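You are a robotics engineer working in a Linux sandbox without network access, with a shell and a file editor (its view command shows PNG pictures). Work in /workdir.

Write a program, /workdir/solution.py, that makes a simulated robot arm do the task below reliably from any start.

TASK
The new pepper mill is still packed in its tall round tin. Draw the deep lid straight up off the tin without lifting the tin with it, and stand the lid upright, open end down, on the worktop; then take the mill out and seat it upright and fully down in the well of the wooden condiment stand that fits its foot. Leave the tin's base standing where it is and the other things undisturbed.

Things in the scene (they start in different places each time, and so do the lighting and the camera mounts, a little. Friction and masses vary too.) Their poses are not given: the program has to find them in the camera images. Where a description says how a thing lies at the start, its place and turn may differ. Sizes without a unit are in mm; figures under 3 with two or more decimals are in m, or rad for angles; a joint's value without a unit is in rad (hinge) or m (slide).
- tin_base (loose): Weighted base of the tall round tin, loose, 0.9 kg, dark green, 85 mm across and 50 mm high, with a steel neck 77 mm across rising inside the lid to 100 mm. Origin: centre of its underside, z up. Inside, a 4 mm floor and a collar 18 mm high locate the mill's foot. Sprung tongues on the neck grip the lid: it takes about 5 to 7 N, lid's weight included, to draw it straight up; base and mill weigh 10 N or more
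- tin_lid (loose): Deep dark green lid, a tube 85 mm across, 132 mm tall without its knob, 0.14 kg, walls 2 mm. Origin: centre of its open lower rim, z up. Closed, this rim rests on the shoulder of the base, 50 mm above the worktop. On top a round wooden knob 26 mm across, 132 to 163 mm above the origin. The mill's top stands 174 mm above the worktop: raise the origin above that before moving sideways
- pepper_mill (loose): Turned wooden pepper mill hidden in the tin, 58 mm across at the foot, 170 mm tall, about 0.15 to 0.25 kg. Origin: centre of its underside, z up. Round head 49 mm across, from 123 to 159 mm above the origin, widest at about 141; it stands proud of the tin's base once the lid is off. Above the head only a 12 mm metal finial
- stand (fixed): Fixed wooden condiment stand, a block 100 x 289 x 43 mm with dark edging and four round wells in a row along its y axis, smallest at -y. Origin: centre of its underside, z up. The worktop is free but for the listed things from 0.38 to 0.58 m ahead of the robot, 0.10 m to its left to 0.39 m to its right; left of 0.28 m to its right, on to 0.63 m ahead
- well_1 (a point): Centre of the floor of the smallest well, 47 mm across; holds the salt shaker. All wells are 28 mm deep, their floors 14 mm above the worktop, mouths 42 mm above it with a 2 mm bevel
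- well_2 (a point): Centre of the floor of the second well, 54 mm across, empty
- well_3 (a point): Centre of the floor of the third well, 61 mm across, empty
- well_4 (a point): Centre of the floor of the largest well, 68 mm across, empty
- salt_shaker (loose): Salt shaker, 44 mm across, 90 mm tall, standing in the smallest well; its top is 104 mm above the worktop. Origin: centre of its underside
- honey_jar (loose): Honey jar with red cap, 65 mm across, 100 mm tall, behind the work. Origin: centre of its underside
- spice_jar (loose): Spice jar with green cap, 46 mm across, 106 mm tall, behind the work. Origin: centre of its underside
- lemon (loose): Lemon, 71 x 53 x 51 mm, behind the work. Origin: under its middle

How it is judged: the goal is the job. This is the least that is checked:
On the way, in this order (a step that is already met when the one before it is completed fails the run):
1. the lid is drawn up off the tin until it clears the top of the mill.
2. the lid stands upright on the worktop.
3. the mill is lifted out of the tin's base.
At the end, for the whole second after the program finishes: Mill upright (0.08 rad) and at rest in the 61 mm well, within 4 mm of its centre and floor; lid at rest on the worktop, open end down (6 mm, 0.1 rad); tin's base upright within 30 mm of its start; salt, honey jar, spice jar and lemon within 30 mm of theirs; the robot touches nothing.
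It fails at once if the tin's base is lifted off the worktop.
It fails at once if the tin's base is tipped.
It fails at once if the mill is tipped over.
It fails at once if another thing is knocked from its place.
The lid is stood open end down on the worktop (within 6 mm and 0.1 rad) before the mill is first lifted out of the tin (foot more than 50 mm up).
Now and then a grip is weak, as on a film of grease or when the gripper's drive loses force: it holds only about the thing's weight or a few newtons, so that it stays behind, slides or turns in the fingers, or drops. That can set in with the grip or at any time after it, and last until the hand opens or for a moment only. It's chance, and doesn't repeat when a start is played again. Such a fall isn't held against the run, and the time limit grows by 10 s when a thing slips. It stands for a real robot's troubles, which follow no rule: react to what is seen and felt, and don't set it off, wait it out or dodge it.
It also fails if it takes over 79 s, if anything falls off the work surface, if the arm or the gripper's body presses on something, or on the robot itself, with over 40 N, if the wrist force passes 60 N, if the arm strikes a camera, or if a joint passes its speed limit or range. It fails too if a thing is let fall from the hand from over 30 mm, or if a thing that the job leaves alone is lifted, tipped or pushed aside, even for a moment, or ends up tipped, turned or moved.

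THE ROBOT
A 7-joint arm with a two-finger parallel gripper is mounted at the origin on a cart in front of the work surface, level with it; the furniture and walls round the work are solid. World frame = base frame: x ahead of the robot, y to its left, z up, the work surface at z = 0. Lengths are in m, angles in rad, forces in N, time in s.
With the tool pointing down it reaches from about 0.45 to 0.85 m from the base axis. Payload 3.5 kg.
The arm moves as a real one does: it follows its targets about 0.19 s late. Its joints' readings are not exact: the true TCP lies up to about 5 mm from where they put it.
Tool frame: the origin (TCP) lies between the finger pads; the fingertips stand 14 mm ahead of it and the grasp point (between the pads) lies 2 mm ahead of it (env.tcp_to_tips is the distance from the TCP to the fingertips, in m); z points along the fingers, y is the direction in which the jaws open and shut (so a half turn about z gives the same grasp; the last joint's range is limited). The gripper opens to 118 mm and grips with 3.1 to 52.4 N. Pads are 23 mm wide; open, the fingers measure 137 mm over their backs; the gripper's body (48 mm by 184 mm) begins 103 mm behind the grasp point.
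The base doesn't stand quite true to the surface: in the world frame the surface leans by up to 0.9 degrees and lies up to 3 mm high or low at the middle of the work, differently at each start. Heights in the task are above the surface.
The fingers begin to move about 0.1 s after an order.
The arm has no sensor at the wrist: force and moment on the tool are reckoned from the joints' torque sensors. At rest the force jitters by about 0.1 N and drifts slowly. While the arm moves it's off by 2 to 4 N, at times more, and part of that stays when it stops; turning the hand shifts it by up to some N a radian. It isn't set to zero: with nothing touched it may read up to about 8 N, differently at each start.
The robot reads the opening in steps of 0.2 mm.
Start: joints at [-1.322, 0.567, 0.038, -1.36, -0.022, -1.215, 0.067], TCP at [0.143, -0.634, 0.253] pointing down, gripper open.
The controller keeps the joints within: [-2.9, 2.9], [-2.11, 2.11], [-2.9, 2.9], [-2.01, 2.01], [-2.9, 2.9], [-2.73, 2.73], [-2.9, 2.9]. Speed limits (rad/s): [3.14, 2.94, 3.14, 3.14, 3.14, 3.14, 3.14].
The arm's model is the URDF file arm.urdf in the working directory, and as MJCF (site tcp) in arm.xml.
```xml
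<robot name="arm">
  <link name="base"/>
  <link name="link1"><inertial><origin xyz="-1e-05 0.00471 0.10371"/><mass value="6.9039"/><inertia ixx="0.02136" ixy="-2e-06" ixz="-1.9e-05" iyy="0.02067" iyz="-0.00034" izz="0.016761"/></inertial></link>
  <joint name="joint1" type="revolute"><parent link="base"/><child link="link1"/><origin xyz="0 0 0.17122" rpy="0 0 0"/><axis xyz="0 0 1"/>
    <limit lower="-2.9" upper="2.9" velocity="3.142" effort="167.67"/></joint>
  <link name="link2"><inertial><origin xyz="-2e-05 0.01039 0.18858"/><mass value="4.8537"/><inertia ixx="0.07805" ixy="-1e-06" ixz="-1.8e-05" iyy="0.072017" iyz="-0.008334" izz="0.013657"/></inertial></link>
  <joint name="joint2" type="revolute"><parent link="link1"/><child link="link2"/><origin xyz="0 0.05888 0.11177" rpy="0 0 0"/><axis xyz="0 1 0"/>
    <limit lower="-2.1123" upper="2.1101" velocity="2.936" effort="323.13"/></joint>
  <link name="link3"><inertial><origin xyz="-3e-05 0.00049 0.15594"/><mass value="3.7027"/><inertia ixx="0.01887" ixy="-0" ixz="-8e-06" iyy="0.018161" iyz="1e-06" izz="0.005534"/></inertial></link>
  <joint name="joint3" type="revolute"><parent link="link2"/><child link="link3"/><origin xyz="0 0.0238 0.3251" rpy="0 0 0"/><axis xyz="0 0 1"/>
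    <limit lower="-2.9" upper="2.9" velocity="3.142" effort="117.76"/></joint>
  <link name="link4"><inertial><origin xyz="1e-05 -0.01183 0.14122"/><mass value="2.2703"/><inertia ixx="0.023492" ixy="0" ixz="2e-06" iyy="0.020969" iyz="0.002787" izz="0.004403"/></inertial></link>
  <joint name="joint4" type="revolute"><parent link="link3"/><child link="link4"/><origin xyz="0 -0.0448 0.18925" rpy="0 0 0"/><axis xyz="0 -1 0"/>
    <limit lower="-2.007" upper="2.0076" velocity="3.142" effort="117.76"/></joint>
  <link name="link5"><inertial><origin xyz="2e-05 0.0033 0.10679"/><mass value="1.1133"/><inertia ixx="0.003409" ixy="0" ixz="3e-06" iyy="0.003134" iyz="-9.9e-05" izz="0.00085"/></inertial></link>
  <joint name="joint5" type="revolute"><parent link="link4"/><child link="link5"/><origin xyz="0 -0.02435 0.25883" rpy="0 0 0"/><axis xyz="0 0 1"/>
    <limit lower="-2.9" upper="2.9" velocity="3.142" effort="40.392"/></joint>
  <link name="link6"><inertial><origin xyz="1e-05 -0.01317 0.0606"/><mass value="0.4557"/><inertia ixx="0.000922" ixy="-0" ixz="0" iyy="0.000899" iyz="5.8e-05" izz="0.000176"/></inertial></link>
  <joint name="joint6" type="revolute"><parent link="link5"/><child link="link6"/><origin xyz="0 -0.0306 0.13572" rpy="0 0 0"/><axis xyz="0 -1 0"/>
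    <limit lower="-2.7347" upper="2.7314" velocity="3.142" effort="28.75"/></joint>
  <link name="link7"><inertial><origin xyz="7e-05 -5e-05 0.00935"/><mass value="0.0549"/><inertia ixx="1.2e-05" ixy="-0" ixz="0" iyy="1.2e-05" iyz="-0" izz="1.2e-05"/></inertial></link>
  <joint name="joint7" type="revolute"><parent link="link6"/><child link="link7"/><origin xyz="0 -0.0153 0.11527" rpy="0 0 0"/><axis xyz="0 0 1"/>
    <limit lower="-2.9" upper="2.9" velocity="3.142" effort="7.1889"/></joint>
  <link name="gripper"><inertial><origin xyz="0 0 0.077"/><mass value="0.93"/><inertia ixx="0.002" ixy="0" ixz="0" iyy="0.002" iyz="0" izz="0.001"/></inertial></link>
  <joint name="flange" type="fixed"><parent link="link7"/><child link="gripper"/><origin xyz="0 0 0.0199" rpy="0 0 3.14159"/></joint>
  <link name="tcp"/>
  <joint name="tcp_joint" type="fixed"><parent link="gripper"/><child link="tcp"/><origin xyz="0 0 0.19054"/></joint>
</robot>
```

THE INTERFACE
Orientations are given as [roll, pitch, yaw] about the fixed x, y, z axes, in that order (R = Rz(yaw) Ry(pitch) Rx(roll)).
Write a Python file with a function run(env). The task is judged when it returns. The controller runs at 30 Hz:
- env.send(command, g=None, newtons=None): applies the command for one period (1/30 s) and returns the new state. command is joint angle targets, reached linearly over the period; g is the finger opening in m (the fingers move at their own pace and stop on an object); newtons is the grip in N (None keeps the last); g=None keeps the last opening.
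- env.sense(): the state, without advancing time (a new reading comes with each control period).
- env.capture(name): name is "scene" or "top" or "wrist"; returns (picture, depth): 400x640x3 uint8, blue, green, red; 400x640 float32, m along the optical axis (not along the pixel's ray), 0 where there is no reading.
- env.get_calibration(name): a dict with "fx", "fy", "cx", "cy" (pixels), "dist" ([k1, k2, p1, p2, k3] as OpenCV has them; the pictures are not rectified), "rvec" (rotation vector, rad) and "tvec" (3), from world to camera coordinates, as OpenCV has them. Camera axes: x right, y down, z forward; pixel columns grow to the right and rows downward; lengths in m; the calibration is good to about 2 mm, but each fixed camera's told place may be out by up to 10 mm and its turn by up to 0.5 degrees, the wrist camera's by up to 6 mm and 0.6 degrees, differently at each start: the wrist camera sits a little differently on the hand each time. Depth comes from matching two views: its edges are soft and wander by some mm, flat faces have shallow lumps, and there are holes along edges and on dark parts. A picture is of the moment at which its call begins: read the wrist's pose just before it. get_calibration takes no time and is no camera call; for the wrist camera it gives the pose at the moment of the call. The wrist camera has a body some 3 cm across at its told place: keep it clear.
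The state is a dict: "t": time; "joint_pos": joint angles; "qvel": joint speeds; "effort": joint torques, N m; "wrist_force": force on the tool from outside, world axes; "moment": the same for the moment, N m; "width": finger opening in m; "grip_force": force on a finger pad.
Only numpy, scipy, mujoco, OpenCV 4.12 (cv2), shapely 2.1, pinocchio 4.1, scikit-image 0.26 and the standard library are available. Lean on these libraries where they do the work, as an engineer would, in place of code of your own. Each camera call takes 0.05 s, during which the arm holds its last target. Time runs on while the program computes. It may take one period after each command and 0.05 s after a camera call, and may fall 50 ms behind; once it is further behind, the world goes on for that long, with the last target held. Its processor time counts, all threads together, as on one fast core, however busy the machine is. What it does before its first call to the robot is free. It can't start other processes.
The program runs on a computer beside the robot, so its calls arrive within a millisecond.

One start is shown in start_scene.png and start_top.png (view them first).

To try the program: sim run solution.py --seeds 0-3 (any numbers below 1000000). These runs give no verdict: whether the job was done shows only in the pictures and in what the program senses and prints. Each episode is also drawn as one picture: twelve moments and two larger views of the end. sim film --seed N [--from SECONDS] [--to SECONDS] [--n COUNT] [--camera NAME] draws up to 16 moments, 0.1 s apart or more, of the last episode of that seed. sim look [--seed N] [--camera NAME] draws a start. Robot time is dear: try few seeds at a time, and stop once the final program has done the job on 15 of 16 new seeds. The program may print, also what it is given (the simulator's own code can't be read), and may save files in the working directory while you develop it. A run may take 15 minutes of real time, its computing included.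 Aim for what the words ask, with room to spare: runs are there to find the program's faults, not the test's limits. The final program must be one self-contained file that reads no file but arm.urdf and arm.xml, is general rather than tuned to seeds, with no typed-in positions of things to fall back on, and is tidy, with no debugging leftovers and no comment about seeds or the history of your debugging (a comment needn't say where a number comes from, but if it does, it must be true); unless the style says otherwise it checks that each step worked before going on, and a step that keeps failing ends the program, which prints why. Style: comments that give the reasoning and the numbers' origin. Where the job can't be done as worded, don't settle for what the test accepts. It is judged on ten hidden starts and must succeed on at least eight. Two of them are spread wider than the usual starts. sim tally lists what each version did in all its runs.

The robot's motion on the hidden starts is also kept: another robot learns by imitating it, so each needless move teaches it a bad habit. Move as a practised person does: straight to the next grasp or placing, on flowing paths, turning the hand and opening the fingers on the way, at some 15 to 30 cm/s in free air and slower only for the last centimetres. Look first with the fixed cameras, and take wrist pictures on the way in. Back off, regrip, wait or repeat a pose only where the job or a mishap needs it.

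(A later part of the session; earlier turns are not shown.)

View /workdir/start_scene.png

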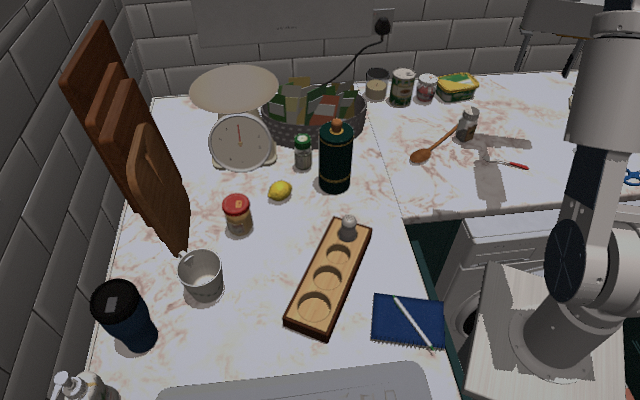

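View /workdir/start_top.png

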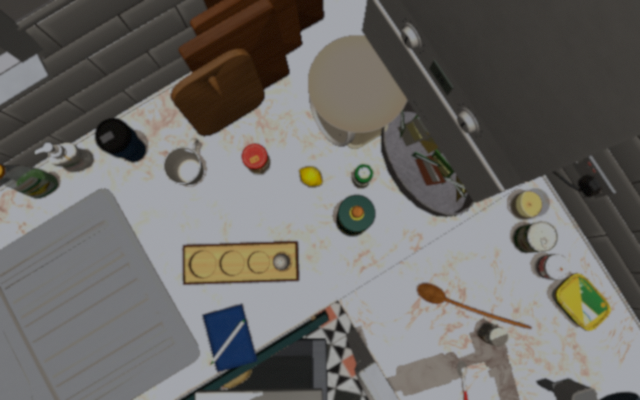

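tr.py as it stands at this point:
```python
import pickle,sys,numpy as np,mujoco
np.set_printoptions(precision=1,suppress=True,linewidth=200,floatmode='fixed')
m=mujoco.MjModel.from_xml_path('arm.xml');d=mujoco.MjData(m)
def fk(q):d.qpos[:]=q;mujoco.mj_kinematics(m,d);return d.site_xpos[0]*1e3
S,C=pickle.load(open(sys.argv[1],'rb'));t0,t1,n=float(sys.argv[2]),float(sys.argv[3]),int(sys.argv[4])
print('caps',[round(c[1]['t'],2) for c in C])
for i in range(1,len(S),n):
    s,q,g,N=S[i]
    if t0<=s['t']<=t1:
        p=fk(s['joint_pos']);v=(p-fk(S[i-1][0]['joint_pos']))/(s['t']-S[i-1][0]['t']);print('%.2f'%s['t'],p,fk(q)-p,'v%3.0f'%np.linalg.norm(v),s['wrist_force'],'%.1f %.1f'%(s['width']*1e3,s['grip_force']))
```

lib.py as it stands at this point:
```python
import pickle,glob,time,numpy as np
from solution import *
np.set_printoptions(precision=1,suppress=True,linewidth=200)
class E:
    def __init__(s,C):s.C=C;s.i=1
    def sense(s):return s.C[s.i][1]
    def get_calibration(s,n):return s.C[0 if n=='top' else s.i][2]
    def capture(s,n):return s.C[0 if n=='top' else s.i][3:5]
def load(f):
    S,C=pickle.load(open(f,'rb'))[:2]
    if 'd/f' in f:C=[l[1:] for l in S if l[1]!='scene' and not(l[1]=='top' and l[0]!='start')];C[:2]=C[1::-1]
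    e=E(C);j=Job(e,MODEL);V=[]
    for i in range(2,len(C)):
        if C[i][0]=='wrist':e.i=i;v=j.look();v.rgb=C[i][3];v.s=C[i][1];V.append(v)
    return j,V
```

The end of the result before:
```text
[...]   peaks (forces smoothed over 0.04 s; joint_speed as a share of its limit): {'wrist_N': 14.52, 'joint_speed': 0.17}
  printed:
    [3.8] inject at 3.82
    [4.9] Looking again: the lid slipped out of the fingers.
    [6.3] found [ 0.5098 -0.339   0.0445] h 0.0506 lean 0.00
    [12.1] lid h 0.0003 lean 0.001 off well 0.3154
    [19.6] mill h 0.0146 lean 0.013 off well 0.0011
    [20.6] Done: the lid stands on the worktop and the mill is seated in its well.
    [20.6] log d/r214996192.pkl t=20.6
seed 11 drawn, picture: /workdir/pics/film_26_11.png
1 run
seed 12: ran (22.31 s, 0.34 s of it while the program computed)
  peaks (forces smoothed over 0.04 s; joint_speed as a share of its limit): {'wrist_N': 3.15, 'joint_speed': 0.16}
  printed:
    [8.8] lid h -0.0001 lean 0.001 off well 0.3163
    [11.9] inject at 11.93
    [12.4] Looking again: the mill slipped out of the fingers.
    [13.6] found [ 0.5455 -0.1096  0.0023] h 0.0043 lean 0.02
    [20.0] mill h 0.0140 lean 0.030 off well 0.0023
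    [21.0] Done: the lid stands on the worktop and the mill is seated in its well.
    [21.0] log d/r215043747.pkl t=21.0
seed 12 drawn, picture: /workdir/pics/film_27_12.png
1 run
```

```bash
cd /workdir; python tr.py d/r214945302.pkl 14.2 18.2 2; cat > t9.py <<'E'
from lib import *
import sys
j,V=load(sys.argv[1]);ims=[]
tin=V[0].find(LID,Pose(j.tin+[0,0,.05],j.worktop.up)).at(-.05);print(tin*1e3)
for v in V:
    w=v.well(j.well,j.along)
    p=v.held(MILL) if .04<v.s['width']<.055 else None
    print('%.1f'%v.s['t'],v.tcp*1e3,w and w[0]*1e3,p and (p.origin*1e3,v.hand.T@(p.origin-v.tcp)*1e3,np.degrees(p.axis-v.worktop.up)),np.degrees(v.worktop.up[:2]))
    if p:ims.append(cv2.resize(cv2.convertScaleAbs(v.rgb,alpha=1.4)[80:300,190:450],None,fx=2.4,fy=2.4,interpolation=cv2.INTER_CUBIC))
cv2.imwrite('a.png',np.hstack(ims[:3]))
E
python t9.py d/r214945302.pkl
```

View /workdir/a.png

```text
caps [0.0, 0.14, 4.36, 6.51, 8.26, 9.14, 9.46, 10.74, 12.86, 14.84, 15.93, 16.71, 17.96, 18.71, 19.93, 20.68, 21.93]
14.21 [514.8 -84.7 257.1] [  7.6 -47.9  -3.1] v267 [-1.7  1.2 -3.9] 47.5 13.2
14.28 [ 518.1 -102.2  257.2] [  5.9 -47.5  -3.2] v267 [ 0.2  1.5 -4.2] 47.5 13.2
14.34 [ 520.7 -119.7  257.2] [  4.3 -46.4  -3.2] v266 [-1.4  0.2 -4.2] 47.5 13.2
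14.41 [ 522.7 -137.0  257.2] [  2.7 -44.7  -3.2] v260 [-1.0  1.5 -4.4] 47.5 13.2
14.47 [ 524.0 -153.8  257.2] [  1.4 -42.2  -3.8] v250 [-1.3  1.0 -3.8] 47.5 13.2
14.54 [ 524.8 -169.8  257.2] [  2.1 -39.8  -6.5] v238 [-1.3  1.8 -3.2] 47.5 13.2
14.61 [ 525.6 -185.0  256.4] [  0.3 -35.8 -10.7] v226 [-1.0  0.3 -4.2] 47.5 13.2
14.68 [ 525.2 -198.8  254.4] [ -3.2 -30.5 -18.0] v205 [-1.3  0.9 -2.1] 47.5 13.2
14.74 [ 522.7 -210.5  250.1] [ -0.9 -26.7 -22.6] v188 [-2.2  1.2 -3.5] 47.5 13.2
14.81 [ 522.0 -221.2  244.4] [ -0.5 -21.8 -28.2] v183 [-2.4  1.2 -2.3] 47.5 13.2
14.93 [ 524.3 -237.0  231.9] [ -2.9  -9.8 -26.7] v172 [-1.5 -0.4 -2.5] 47.5 13.2
14.99 [ 523.6 -241.7  222.7] [ -2.0  -6.3 -27.0] v154 [-1.9  0.3 -2.4] 47.5 13.2
15.06 [ 523.0 -244.5  213.2] [  0.0  -0.8 -25.5] v148 [-2.0  1.5 -3.0] 47.5 13.2
15.12 [ 522.8 -245.7  203.8] [  0.3   0.5 -22.5] v139 [-0.8  0.6 -2.9] 47.5 13.2
15.19 [ 523.0 -245.5  195.2] [  0.3   0.4 -18.6] v126 [-3.4  0.5 -1.4] 47.5 13.2
15.26 [ 523.2 -245.1  187.7] [  0.1  -0.2 -14.1] v107 [-2.0 -0.0 -4.5] 47.5 13.2
15.32 [ 523.3 -244.9  181.9] [-0.1 -0.6 -9.5] v 82 [-1.8  1.0 -3.3] 47.5 13.2
15.39 [ 523.3 -244.8  177.7] [-0.2 -0.8 -6.3] v 55 [-2.3  0.8 -2.9] 47.5 13.2
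15.46 [ 523.4 -244.9  175.1] [-0.3 -0.9 -4.6] v 35 [-1.6  0.1 -2.8] 47.5 13.2
15.53 [ 523.5 -245.1  173.4] [-0.4 -0.8 -3.7] v 24 [-1.4 -0.3 -2.3] 47.5 13.2
15.59 [ 523.4 -245.5  172.1] [-0.3 -0.5 -3.4] v 19 [-1.3  0.8 -3.0] 47.5 13.2
15.66 [ 523.4 -245.8  170.9] [-0.3 -0.3 -3.2] v 17 [-0.3  1.3 -2.9] 47.5 13.2
15.72 [ 523.3 -246.0  169.9] [-0.2 -0.1 -3.0] v 16 [-1.3  1.3 -0.8] 47.5 13.2
15.79 [ 523.4 -246.2  169.0] [-0.3  0.1 -3.8] v 14 [-1.5  1.4  0.2] 47.3 13.2
15.86 [ 523.4 -246.3  167.9] [-0.3  0.2 -5.6] v 17 [-1.7  1.9  1.1] 47.3 13.2
15.93 [ 523.4 -246.4  166.3] [-0.3  0.3 -8.4] v 27 [-3.1  0.6  5.9] 47.3 25.3
16.04 [ 523.9 -247.2  165.4] [0.9 0.3 5.9] v  5 [-7.5  1.7 38.5] 47.3 25.5
16.11 [ 523.9 -247.2  165.4] [0.5 0.5 6.3] v  1 [-7.6  1.9 38.6] 47.3 25.5
16.18 [ 523.9 -247.1  165.6] [0.2 0.5 7.4] v  4 [-6.0  1.7 23.0] 47.3 25.3
16.24 [ 523.4 -246.9  165.8] [0.5 0.4 9.0] v 10 [-3.2  1.1  8.4] 47.3 25.1
16.31 [ 522.7 -246.6  166.1] [ 0.9  0.2 10.7] v 12 [-1.2  0.2 -0.1] 47.3 25.0
16.38 [ 520.8 -245.8  166.8] [ 2.7 -0.5 11.4] v 41 [-1.4  0.4 -4.3] 47.3 24.9
16.44 [ 520.5 -245.7  169.3] [ 2.9 -0.6  9.7] v 44 [-1.7  1.8 -4.8] 47.3 25.0
16.51 [ 521.5 -246.1  172.5] [ 1.8 -0.2  6.4] v 52 [-2.1 -0.9 -4.7] 47.3 25.0
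16.57 [ 522.2 -246.4  175.1] [1.0 0.1 3.7] v 37 [-2.1 -0.8 -5.3] 47.3 25.0
16.64 [ 522.6 -246.5  176.7] [0.6 0.2 2.0] v 20 [-2.5  0.6 -4.7] 47.3 25.0
16.71 [ 522.7 -246.6  177.5] [0.5 0.3 1.1] v 10 [-1.8  0.5 -4.2] 47.3 25.0
16.82 [ 522.8 -246.6  178.0] [ 0.3  0.2 -0.6] v  4 [-2.2  0.3 -4.1] 47.3 25.0
16.89 [ 522.8 -246.6  178.1] [ 0.3 -0.2 -2.1] v  3 [-1.8 -0.0 -4.2] 47.3 25.0
16.96 [ 523.1 -246.7  178.3] [ 0.7 -0.7 -1.7] v  5 [-1.8  0.1 -3.9] 47.3 25.0
17.02 [ 523.4 -247.2  178.7] [ 0.9 -0.7 -1.7] v 11 [-1.9 -0.4 -4.5] 47.3 25.0
17.09 [ 523.7 -247.8  179.1] [ 0.8 -0.2 -1.8] v 12 [-2.7  0.0 -4.5] 47.3 25.0
17.16 [ 524.1 -248.3  179.6] [ 0.5  0.4 -2.0] v 11 [-2.1 -0.3 -4.7] 47.3 25.0
17.23 [ 524.5 -248.5  179.7] [ 0.3  0.8 -1.9] v  5 [-2.3  0.7 -4.9] 47.3 25.0
17.29 [ 524.6 -248.2  179.2] [ 0.2  0.7 -1.3] v 11 [-2.0  0.8 -4.2] 47.3 25.0
17.36 [ 524.6 -248.2  178.7] [-0.3  0.9 -3.0] v  6 [-2.0  0.3 -4.1] 47.3 25.0
17.43 [ 524.5 -248.1  178.3] [-0.8  1.1 -5.3] v  6 [-1.5  0.6 -2.6] 47.3 25.0
17.49 [ 524.4 -248.1  177.8] [-0.4  1.1 -8.1] v 11 [-1.7  0.9 -1.6] 47.3 25.0
17.56 [ 525.3 -248.5  176.5] [-1.1  1.4 -8.6] v 33 [-3.1  1.1 -2.5] 47.3 25.0
17.62 [ 526.2 -248.9  174.2] [-1.7  1.7 -6.9] v 40 [-1.5  0.8 -2.4] 47.3 25.0
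17.69 [ 525.4 -248.5  171.4] [-0.8  1.3 -4.9] v 42 [-1.5  0.9 -2.1] 47.3 25.0
17.76 [ 524.9 -248.3  169.3] [-0.2  1.1 -3.6] v 27 [-1.9  0.4 -1.2] 47.3 25.0
17.82 [ 525.0 -247.9  167.9] [-0.2  0.6 -2.9] v 20 [-3.0  1.1 -2.9] 47.3 25.0
17.89 [ 525.0 -247.8  166.8] [-0.1  0.5 -2.7] v 15 [-2.5  0.5 -3.2] 47.3 25.0
17.96 [ 525.1 -247.8  166.2] [-0.1  0.5 -3.0] v  7 [-3.4  1.8  7.7] 47.3 25.1
18.07 [ 525.3 -247.9  166.1] [ 1.4 -0.0  5.0] v  2 [-3.9  2.2 13.9] 47.3 25.2
18.14 [ 525.3 -247.9  166.1] [1.0 0.1 5.4] v  1 [-4.1  2.3 13.9] 47.3 25.2
[452.6  64.9  -2.3]
4.4 [479.   49.8 253.1] [ 519.5 -249.    41.3] None [1.2 0.5]
6.5 [458.2  66.6 287.9] [ 519.  -249.3   41.6] None [1.2 0.6]
8.3 [611.2  73.6 228.5] [ 521.  -248.7   41.9] None [1.2 0.5]
9.1 [607.7  70.5 147.6] [ 538.5 -244.1   41.3] None [1.2 0.5]
9.5 [607.8  70.5 147.2] [ 538.4 -243.8   41.3] None [1.2 0.5]
10.7 [507.3  67.4 213.3] [ 520.  -248.9   41.5] None [1.2 0.5]
12.9 [454.2  65.9 193.9] [ 512.3 -248.8   41.4] (array([451.6,  65.5,  63.9]), array([ -2.5,   1.1, 130. ]), array([ 0.2, -0.6, -0. ])) [1.2 0.6]
14.8 [ 522.5 -226.3  241.3] [ 533.1 -245.5   39.8] (array([ 518.8, -227. ,  111.3]), array([ -3.7,   1.1, 130.1]), array([ 0.8, -0.1, -0. ])) [1.2 0.3]
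15.9 [ 523.4 -246.4  166.3] [ 520.7 -246.7   39.9] (array([ 519.6, -246.9,   39.9]), array([ -3.8,   1.2, 126.4]), array([ 0.3, -0.1, -0. ])) [1.2 0.2]
16.7 [ 522.7 -246.6  177.5] [ 533.5 -243.7   39.7] (array([ 517.8, -246.3,   51.2]), array([ -4.8,   0.4, 126.3]), array([ 0.8, -0.4, -0. ])) [1.2 0.2]
18.0 [ 525.1 -247.8  166.2] [ 520.8 -246.8   40. ] (array([ 520.8, -247.5,   39.9]), array([ -4.3,   0.4, 126.3]), array([ 0.5, -0.4, -0. ])) [1.2 0.2]
18.7 [ 524.8 -247.4  177.1] [ 533.7 -244.3   39.7] (array([ 520. , -247.1,   50.9]), array([ -4.8,   0.7, 126.3]), array([ 0.7, -0.4, -0. ])) [1.2 0.2]
19.9 [ 526.9 -247.   166.3] [ 520.8 -246.8   40. ] (array([ 522.4, -246.6,   40. ]), array([ -4.6,   0.5, 126.2]), array([ 0.6, -0.5, -0. ])) [1.2 0.2]
20.7 [ 526.6 -246.9  177.1] [ 520.8 -246.8   40. ] (array([ 521.8, -246.5,   50.8]), array([ -4.8,   0.6, 126.3]), array([ 0.7, -0.4, -0. ])) [1.2 0.2]
21.9 [ 523.4 -247.3  166. ] [ 520.9 -246.9   40. ] (array([ 518.8, -247. ,   39.7]), array([ -4.5,   0.4, 126.3]), array([ 0.6, -0.4, -0. ])) [1.2 0.2]
```

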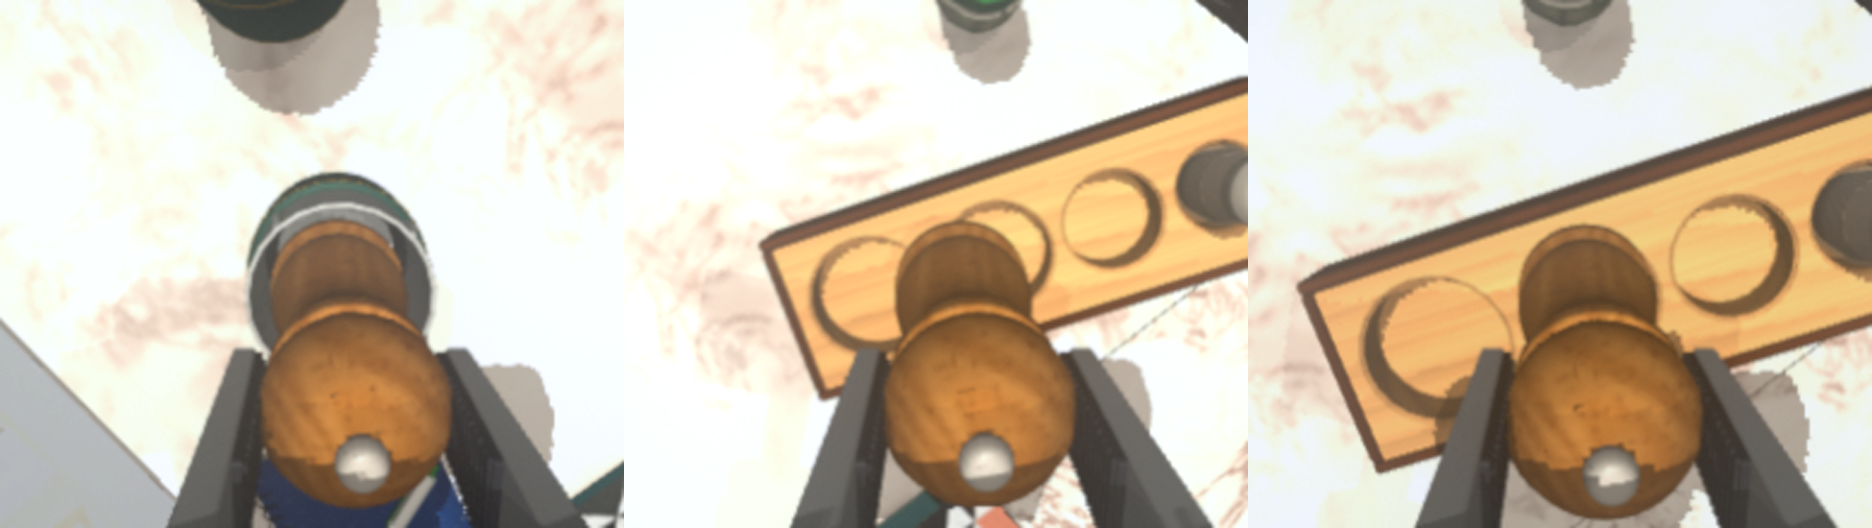

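```bash
cd /workdir; python tr.py d/r214945302.pkl 11.3 13.2 2; python tr.py d/r214945302.pkl 19.7 20.2 1;python tr.py d/r214945302.pkl 21.7 22.2 1; cat > t10.py <<'E'
from lib import *
import sys
j,V=load(sys.argv[1]);ims=[];C=pickle.load(open(sys.argv[1],'rb'))[1];c=C[1][2];K=np.array([[c['fx'],0,c['cx']],[0,c['fy'],c['cy']],[0,0,1]])
j.well_floor(V[5]);sc=6
for i in map(int,sys.argv[2:]):
    v=V[i];j.well_floor(v);p=v.held(MILL)
    I=cv2.resize(cv2.convertScaleAbs(v.rgb,alpha=1.2)[110:240,245:385],None,fx=sc,fy=sc,interpolation=cv2.INTER_CUBIC)
    def ring(o,a,r,col):
        B=np.linalg.svd(a[None])[2][1:];t=np.linspace(0,6.283,70);P=o+r*np.c_[np.cos(t),np.sin(t)]@B
        u=cv2.projectPoints((P-v.eye)@(v.hand@j.camera.rotation),np.zeros(3),np.zeros(3),K,c['dist'])[0][:,0]
        for x in (u-[245,110]+.5)*sc:cv2.circle(I,(int(x[0]),int(x[1])),1,col,-1)
    for k in(1,2,3):ring(j.well+np.r_[j.along,0]*(WELL_OFFSETS[k]-WELL_OFFSETS[2]),v.worktop.up,WELL_RADII[k]+.002,(255,0,0))
    ring(p.at(.013),p.axis,.029,(0,255,0));ring(p.at(.036),p.axis,.0275,(255,255,0));ims.append(I)
cv2.imwrite('a.png',np.hstack(ims))
E
python t10.py d/r214945302.pkl 7 9 10
```

View /workdir/a.png

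```text
caps [0.0, 0.14, 4.36, 6.51, 8.26, 9.14, 9.46, 10.74, 12.86, 14.84, 15.93, 16.71, 17.96, 18.71, 19.93, 20.68, 21.93]
11.36 [454.3  65.4 183.7] [ -1.5  -0.5 -23.2] v126 [-1.5  0.6 -1.5] 75.9 0.0
11.43 [453.6  65.5 175.1] [ -0.9  -0.4 -22.6] v131 [-1.2  0.1 -1.0] 75.9 0.0
11.49 [453.1  65.9 166.4] [ -0.4  -0.5 -21.3] v130 [-2.0  1.1 -0.8] 75.9 0.0
11.56 [452.8  66.2 158.1] [ -0.1  -0.7 -19.3] v122 [-1.4  0.3 -1.8] 75.9 0.0
11.62 [452.6  66.6 150.4] [  0.1  -1.0 -16.6] v112 [-1.5  0.2 -1.4] 75.9 0.0
11.69 [452.4  67.0 143.8] [  0.3  -1.3 -13.2] v 96 [-2.1  0.8 -1.7] 75.9 0.0
11.76 [452.3  67.2 138.2] [ 0.4 -1.5 -9.3] v 78 [-2.8  0.5 -1.2] 75.9 0.0
11.82 [452.3  67.3 134.2] [ 0.4 -1.5 -5.3] v 56 [-2.0  0.5 -1.2] 75.9 0.0
11.89 [452.3  67.0 131.6] [ 0.4 -1.2 -2.7] v 33 [-1.8 -0.8 -0.5] 75.9 0.0
11.96 [452.4  66.7 130.3] [ 0.1 -0.7  0.1] v 16 [-1.1 -0.3 -1.5] 68.1 0.0
12.03 [452.5  66.5 130.0] [ 1.8 -0.1  2.7] v  4 [-1.2 -0.2 -1.5] 54.5 0.0
12.09 [452.6  66.3 130.0] [2.3 0.5 3.3] v  1 [-1.9 -0.1 -0.6] 47.3 24.8
12.16 [452.6  66.3 130.0] [1.6 1.1 5.1] v  2 [-1.9  0.2 -0.5] 47.3 24.8
12.22 [452.6  66.3 130.0] [1.3 1.2 8.6] v  1 [-1.5  0.1 -2.0] 47.3 24.8
12.29 [451.8  66.5 130.9] [ 1.9  0.6 12.6] v 29 [-1.0  2.2 -3.5] 47.5 15.4
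12.36 [450.7  66.0 133.8] [ 2.9  0.9 16.0] v 55 [-2.1  0.8 -3.8] 47.5 13.4
12.43 [451.5  65.7 138.9] [ 2.2  1.0 18.5] v 84 [-2.1 -0.4 -3.9] 47.5 13.2
12.49 [452.4  65.5 145.2] [ 1.3  1.1 20.8] v100 [-2.2  0.2 -4.3] 47.5 13.2
12.56 [453.0  65.2 152.6] [ 0.8  1.4 23.0] v114 [ 0.0  1.1 -4.4] 47.5 13.2
12.62 [453.4  65.2 160.8] [ 0.6  1.4 24.8] v127 [-1.8  1.3 -4.5] 47.5 13.2
12.69 [453.7  65.5 169.7] [ 0.4  1.1 26.2] v136 [-0.7  0.2 -4.5] 47.5 13.2
12.76 [453.9  65.8 179.1] [ 0.4  1.0 27.0] v143 [-2.0  0.6 -3.9] 47.5 13.2
12.82 [454.1  65.9 188.9] [ 0.4  0.9 27.1] v147 [-1.7 -1.2 -4.7] 47.5 13.2
12.94 [454.6  66.0 206.0] [ 0.1  0.9 19.2] v145 [-3.4  0.7 -3.5] 47.5 13.2
13.01 [454.8  66.0 213.8] [ 0.1  0.9 19.8] v111 [-2.2 -0.1 -5.3] 47.5 13.2
13.07 [454.6  66.1 220.8] [ 0.6  0.6 19.8] v105 [-1.8  0.7 -4.5] 47.5 13.2
13.14 [454.8  66.2 228.0] [ 1.6 -1.1 18.2] v108 [-2.2  0.5 -5.5] 47.5 13.2
caps [0.0, 0.14, 4.36, 6.51, 8.26, 9.14, 9.46, 10.74, 12.86, 14.84, 15.93, 16.71, 17.96, 18.71, 19.93, 20.68, 21.93]
19.73 [ 527.1 -247.0  169.2] [-0.9 -0.5 -3.4] v 28 [-1.5 -0.2 -3.1] 47.3 24.9
19.76 [ 527.0 -247.0  168.4] [-0.8 -0.6 -3.1] v 23 [-2.0  0.2 -2.4] 47.3 24.9
19.79 [ 526.9 -247.0  167.8] [-0.7 -0.6 -2.9] v 18 [-1.4  0.5 -2.9] 47.3 25.0
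19.82 [ 526.9 -247.0  167.2] [-0.7 -0.6 -2.8] v 17 [-1.4  0.1 -2.8] 47.3 25.0
19.86 [ 526.9 -247.0  166.8] [-0.6 -0.7 -2.7] v 14 [-1.9  1.0 -3.0] 47.3 25.0
19.89 [ 526.9 -247.0  166.4] [-0.6 -0.7 -2.8] v 11 [-2.1  0.8  2.7] 47.3 25.0
19.93 [ 526.9 -247.0  166.3] [-0.7 -0.7 -3.1] v  5 [-3.4  1.4  8.5] 47.3 25.1
20.01 [ 527.2 -247.1  166.2] [ 1.1 -1.3  5.3] v  4 [-4.6  2.9 13.7] 47.3 25.2
20.04 [ 527.2 -247.1  166.2] [ 0.9 -1.2  5.0] v  1 [-4.6  3.1 13.5] 47.3 25.2
20.07 [ 527.2 -247.1  166.2] [ 0.7 -1.2  5.0] v  1 [-4.6  3.0 13.7] 47.3 25.2
20.11 [ 527.2 -247.1  166.2] [ 0.5 -1.1  5.4] v  0 [-4.7  2.9 13.6] 47.3 25.2
20.14 [ 527.2 -247.1  166.2] [ 0.3 -1.0  5.9] v  1 [-4.6  3.0 13.4] 47.3 25.2
20.18 [ 527.2 -247.1  166.2] [ 0.1 -0.9  6.7] v  1 [-4.6  2.9 13.5] 47.3 25.2
caps [0.0, 0.14, 4.36, 6.51, 8.26, 9.14, 9.46, 10.74, 12.86, 14.84, 15.93, 16.71, 17.96, 18.71, 19.93, 20.68, 21.93]
21.73 [ 523.6 -246.7  169.7] [-0.2 -0.4 -4.1] v 32 [-2.1  0.6 -3.2] 47.3 24.9
21.76 [ 523.6 -246.7  168.8] [-0.2 -0.4 -3.6] v 27 [-2.0  0.1 -3.3] 47.3 25.0
21.79 [ 523.5 -246.8  168.1] [-0.1 -0.2 -3.3] v 23 [-1.5  0.9 -3.3] 47.3 24.9
21.82 [ 523.5 -247.0  167.4] [-0.0 -0.1 -3.0] v 19 [-1.4  1.7 -3.2] 47.3 24.9
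21.86 [ 523.4 -247.1  166.9] [ 0.1  0.1 -2.9] v 18 [-2.4  1.5 -3.4] 47.3 25.0
21.89 [ 523.4 -247.2  166.3] [ 0.1  0.2 -2.8] v 16 [-1.4  1.5 -2.1] 47.3 25.0
21.93 [ 523.4 -247.3  166.0] [ 0.1  0.3 -2.9] v 10 [-3.1  2.2  4.7] 47.3 25.1
22.01 [ 523.7 -247.5  165.8] [ 1.9 -0.4  5.3] v  4 [-3.5  2.9 11.2] 47.3 25.2
22.04 [ 523.7 -247.5  165.8] [ 1.6 -0.3  5.1] v  1 [-3.6  2.9 10.8] 47.3 25.2
22.07 [ 523.7 -247.5  165.8] [ 1.4 -0.2  5.1] v  1 [-3.5  2.8 10.8] 47.3 25.2
22.11 [ 523.7 -247.5  165.8] [ 1.2 -0.1  5.5] v  1 [-3.5  2.9 10.8] 47.3 25.2
22.14 [ 523.7 -247.5  165.8] [ 1.0 -0.0  6.0] v  2 [-3.5  2.9 10.8] 47.3 25.2
22.18 [ 523.7 -247.5  165.8] [0.8 0.0 6.8] v  1 [-3.5  2.9 10.8] 47.3 25.2
```

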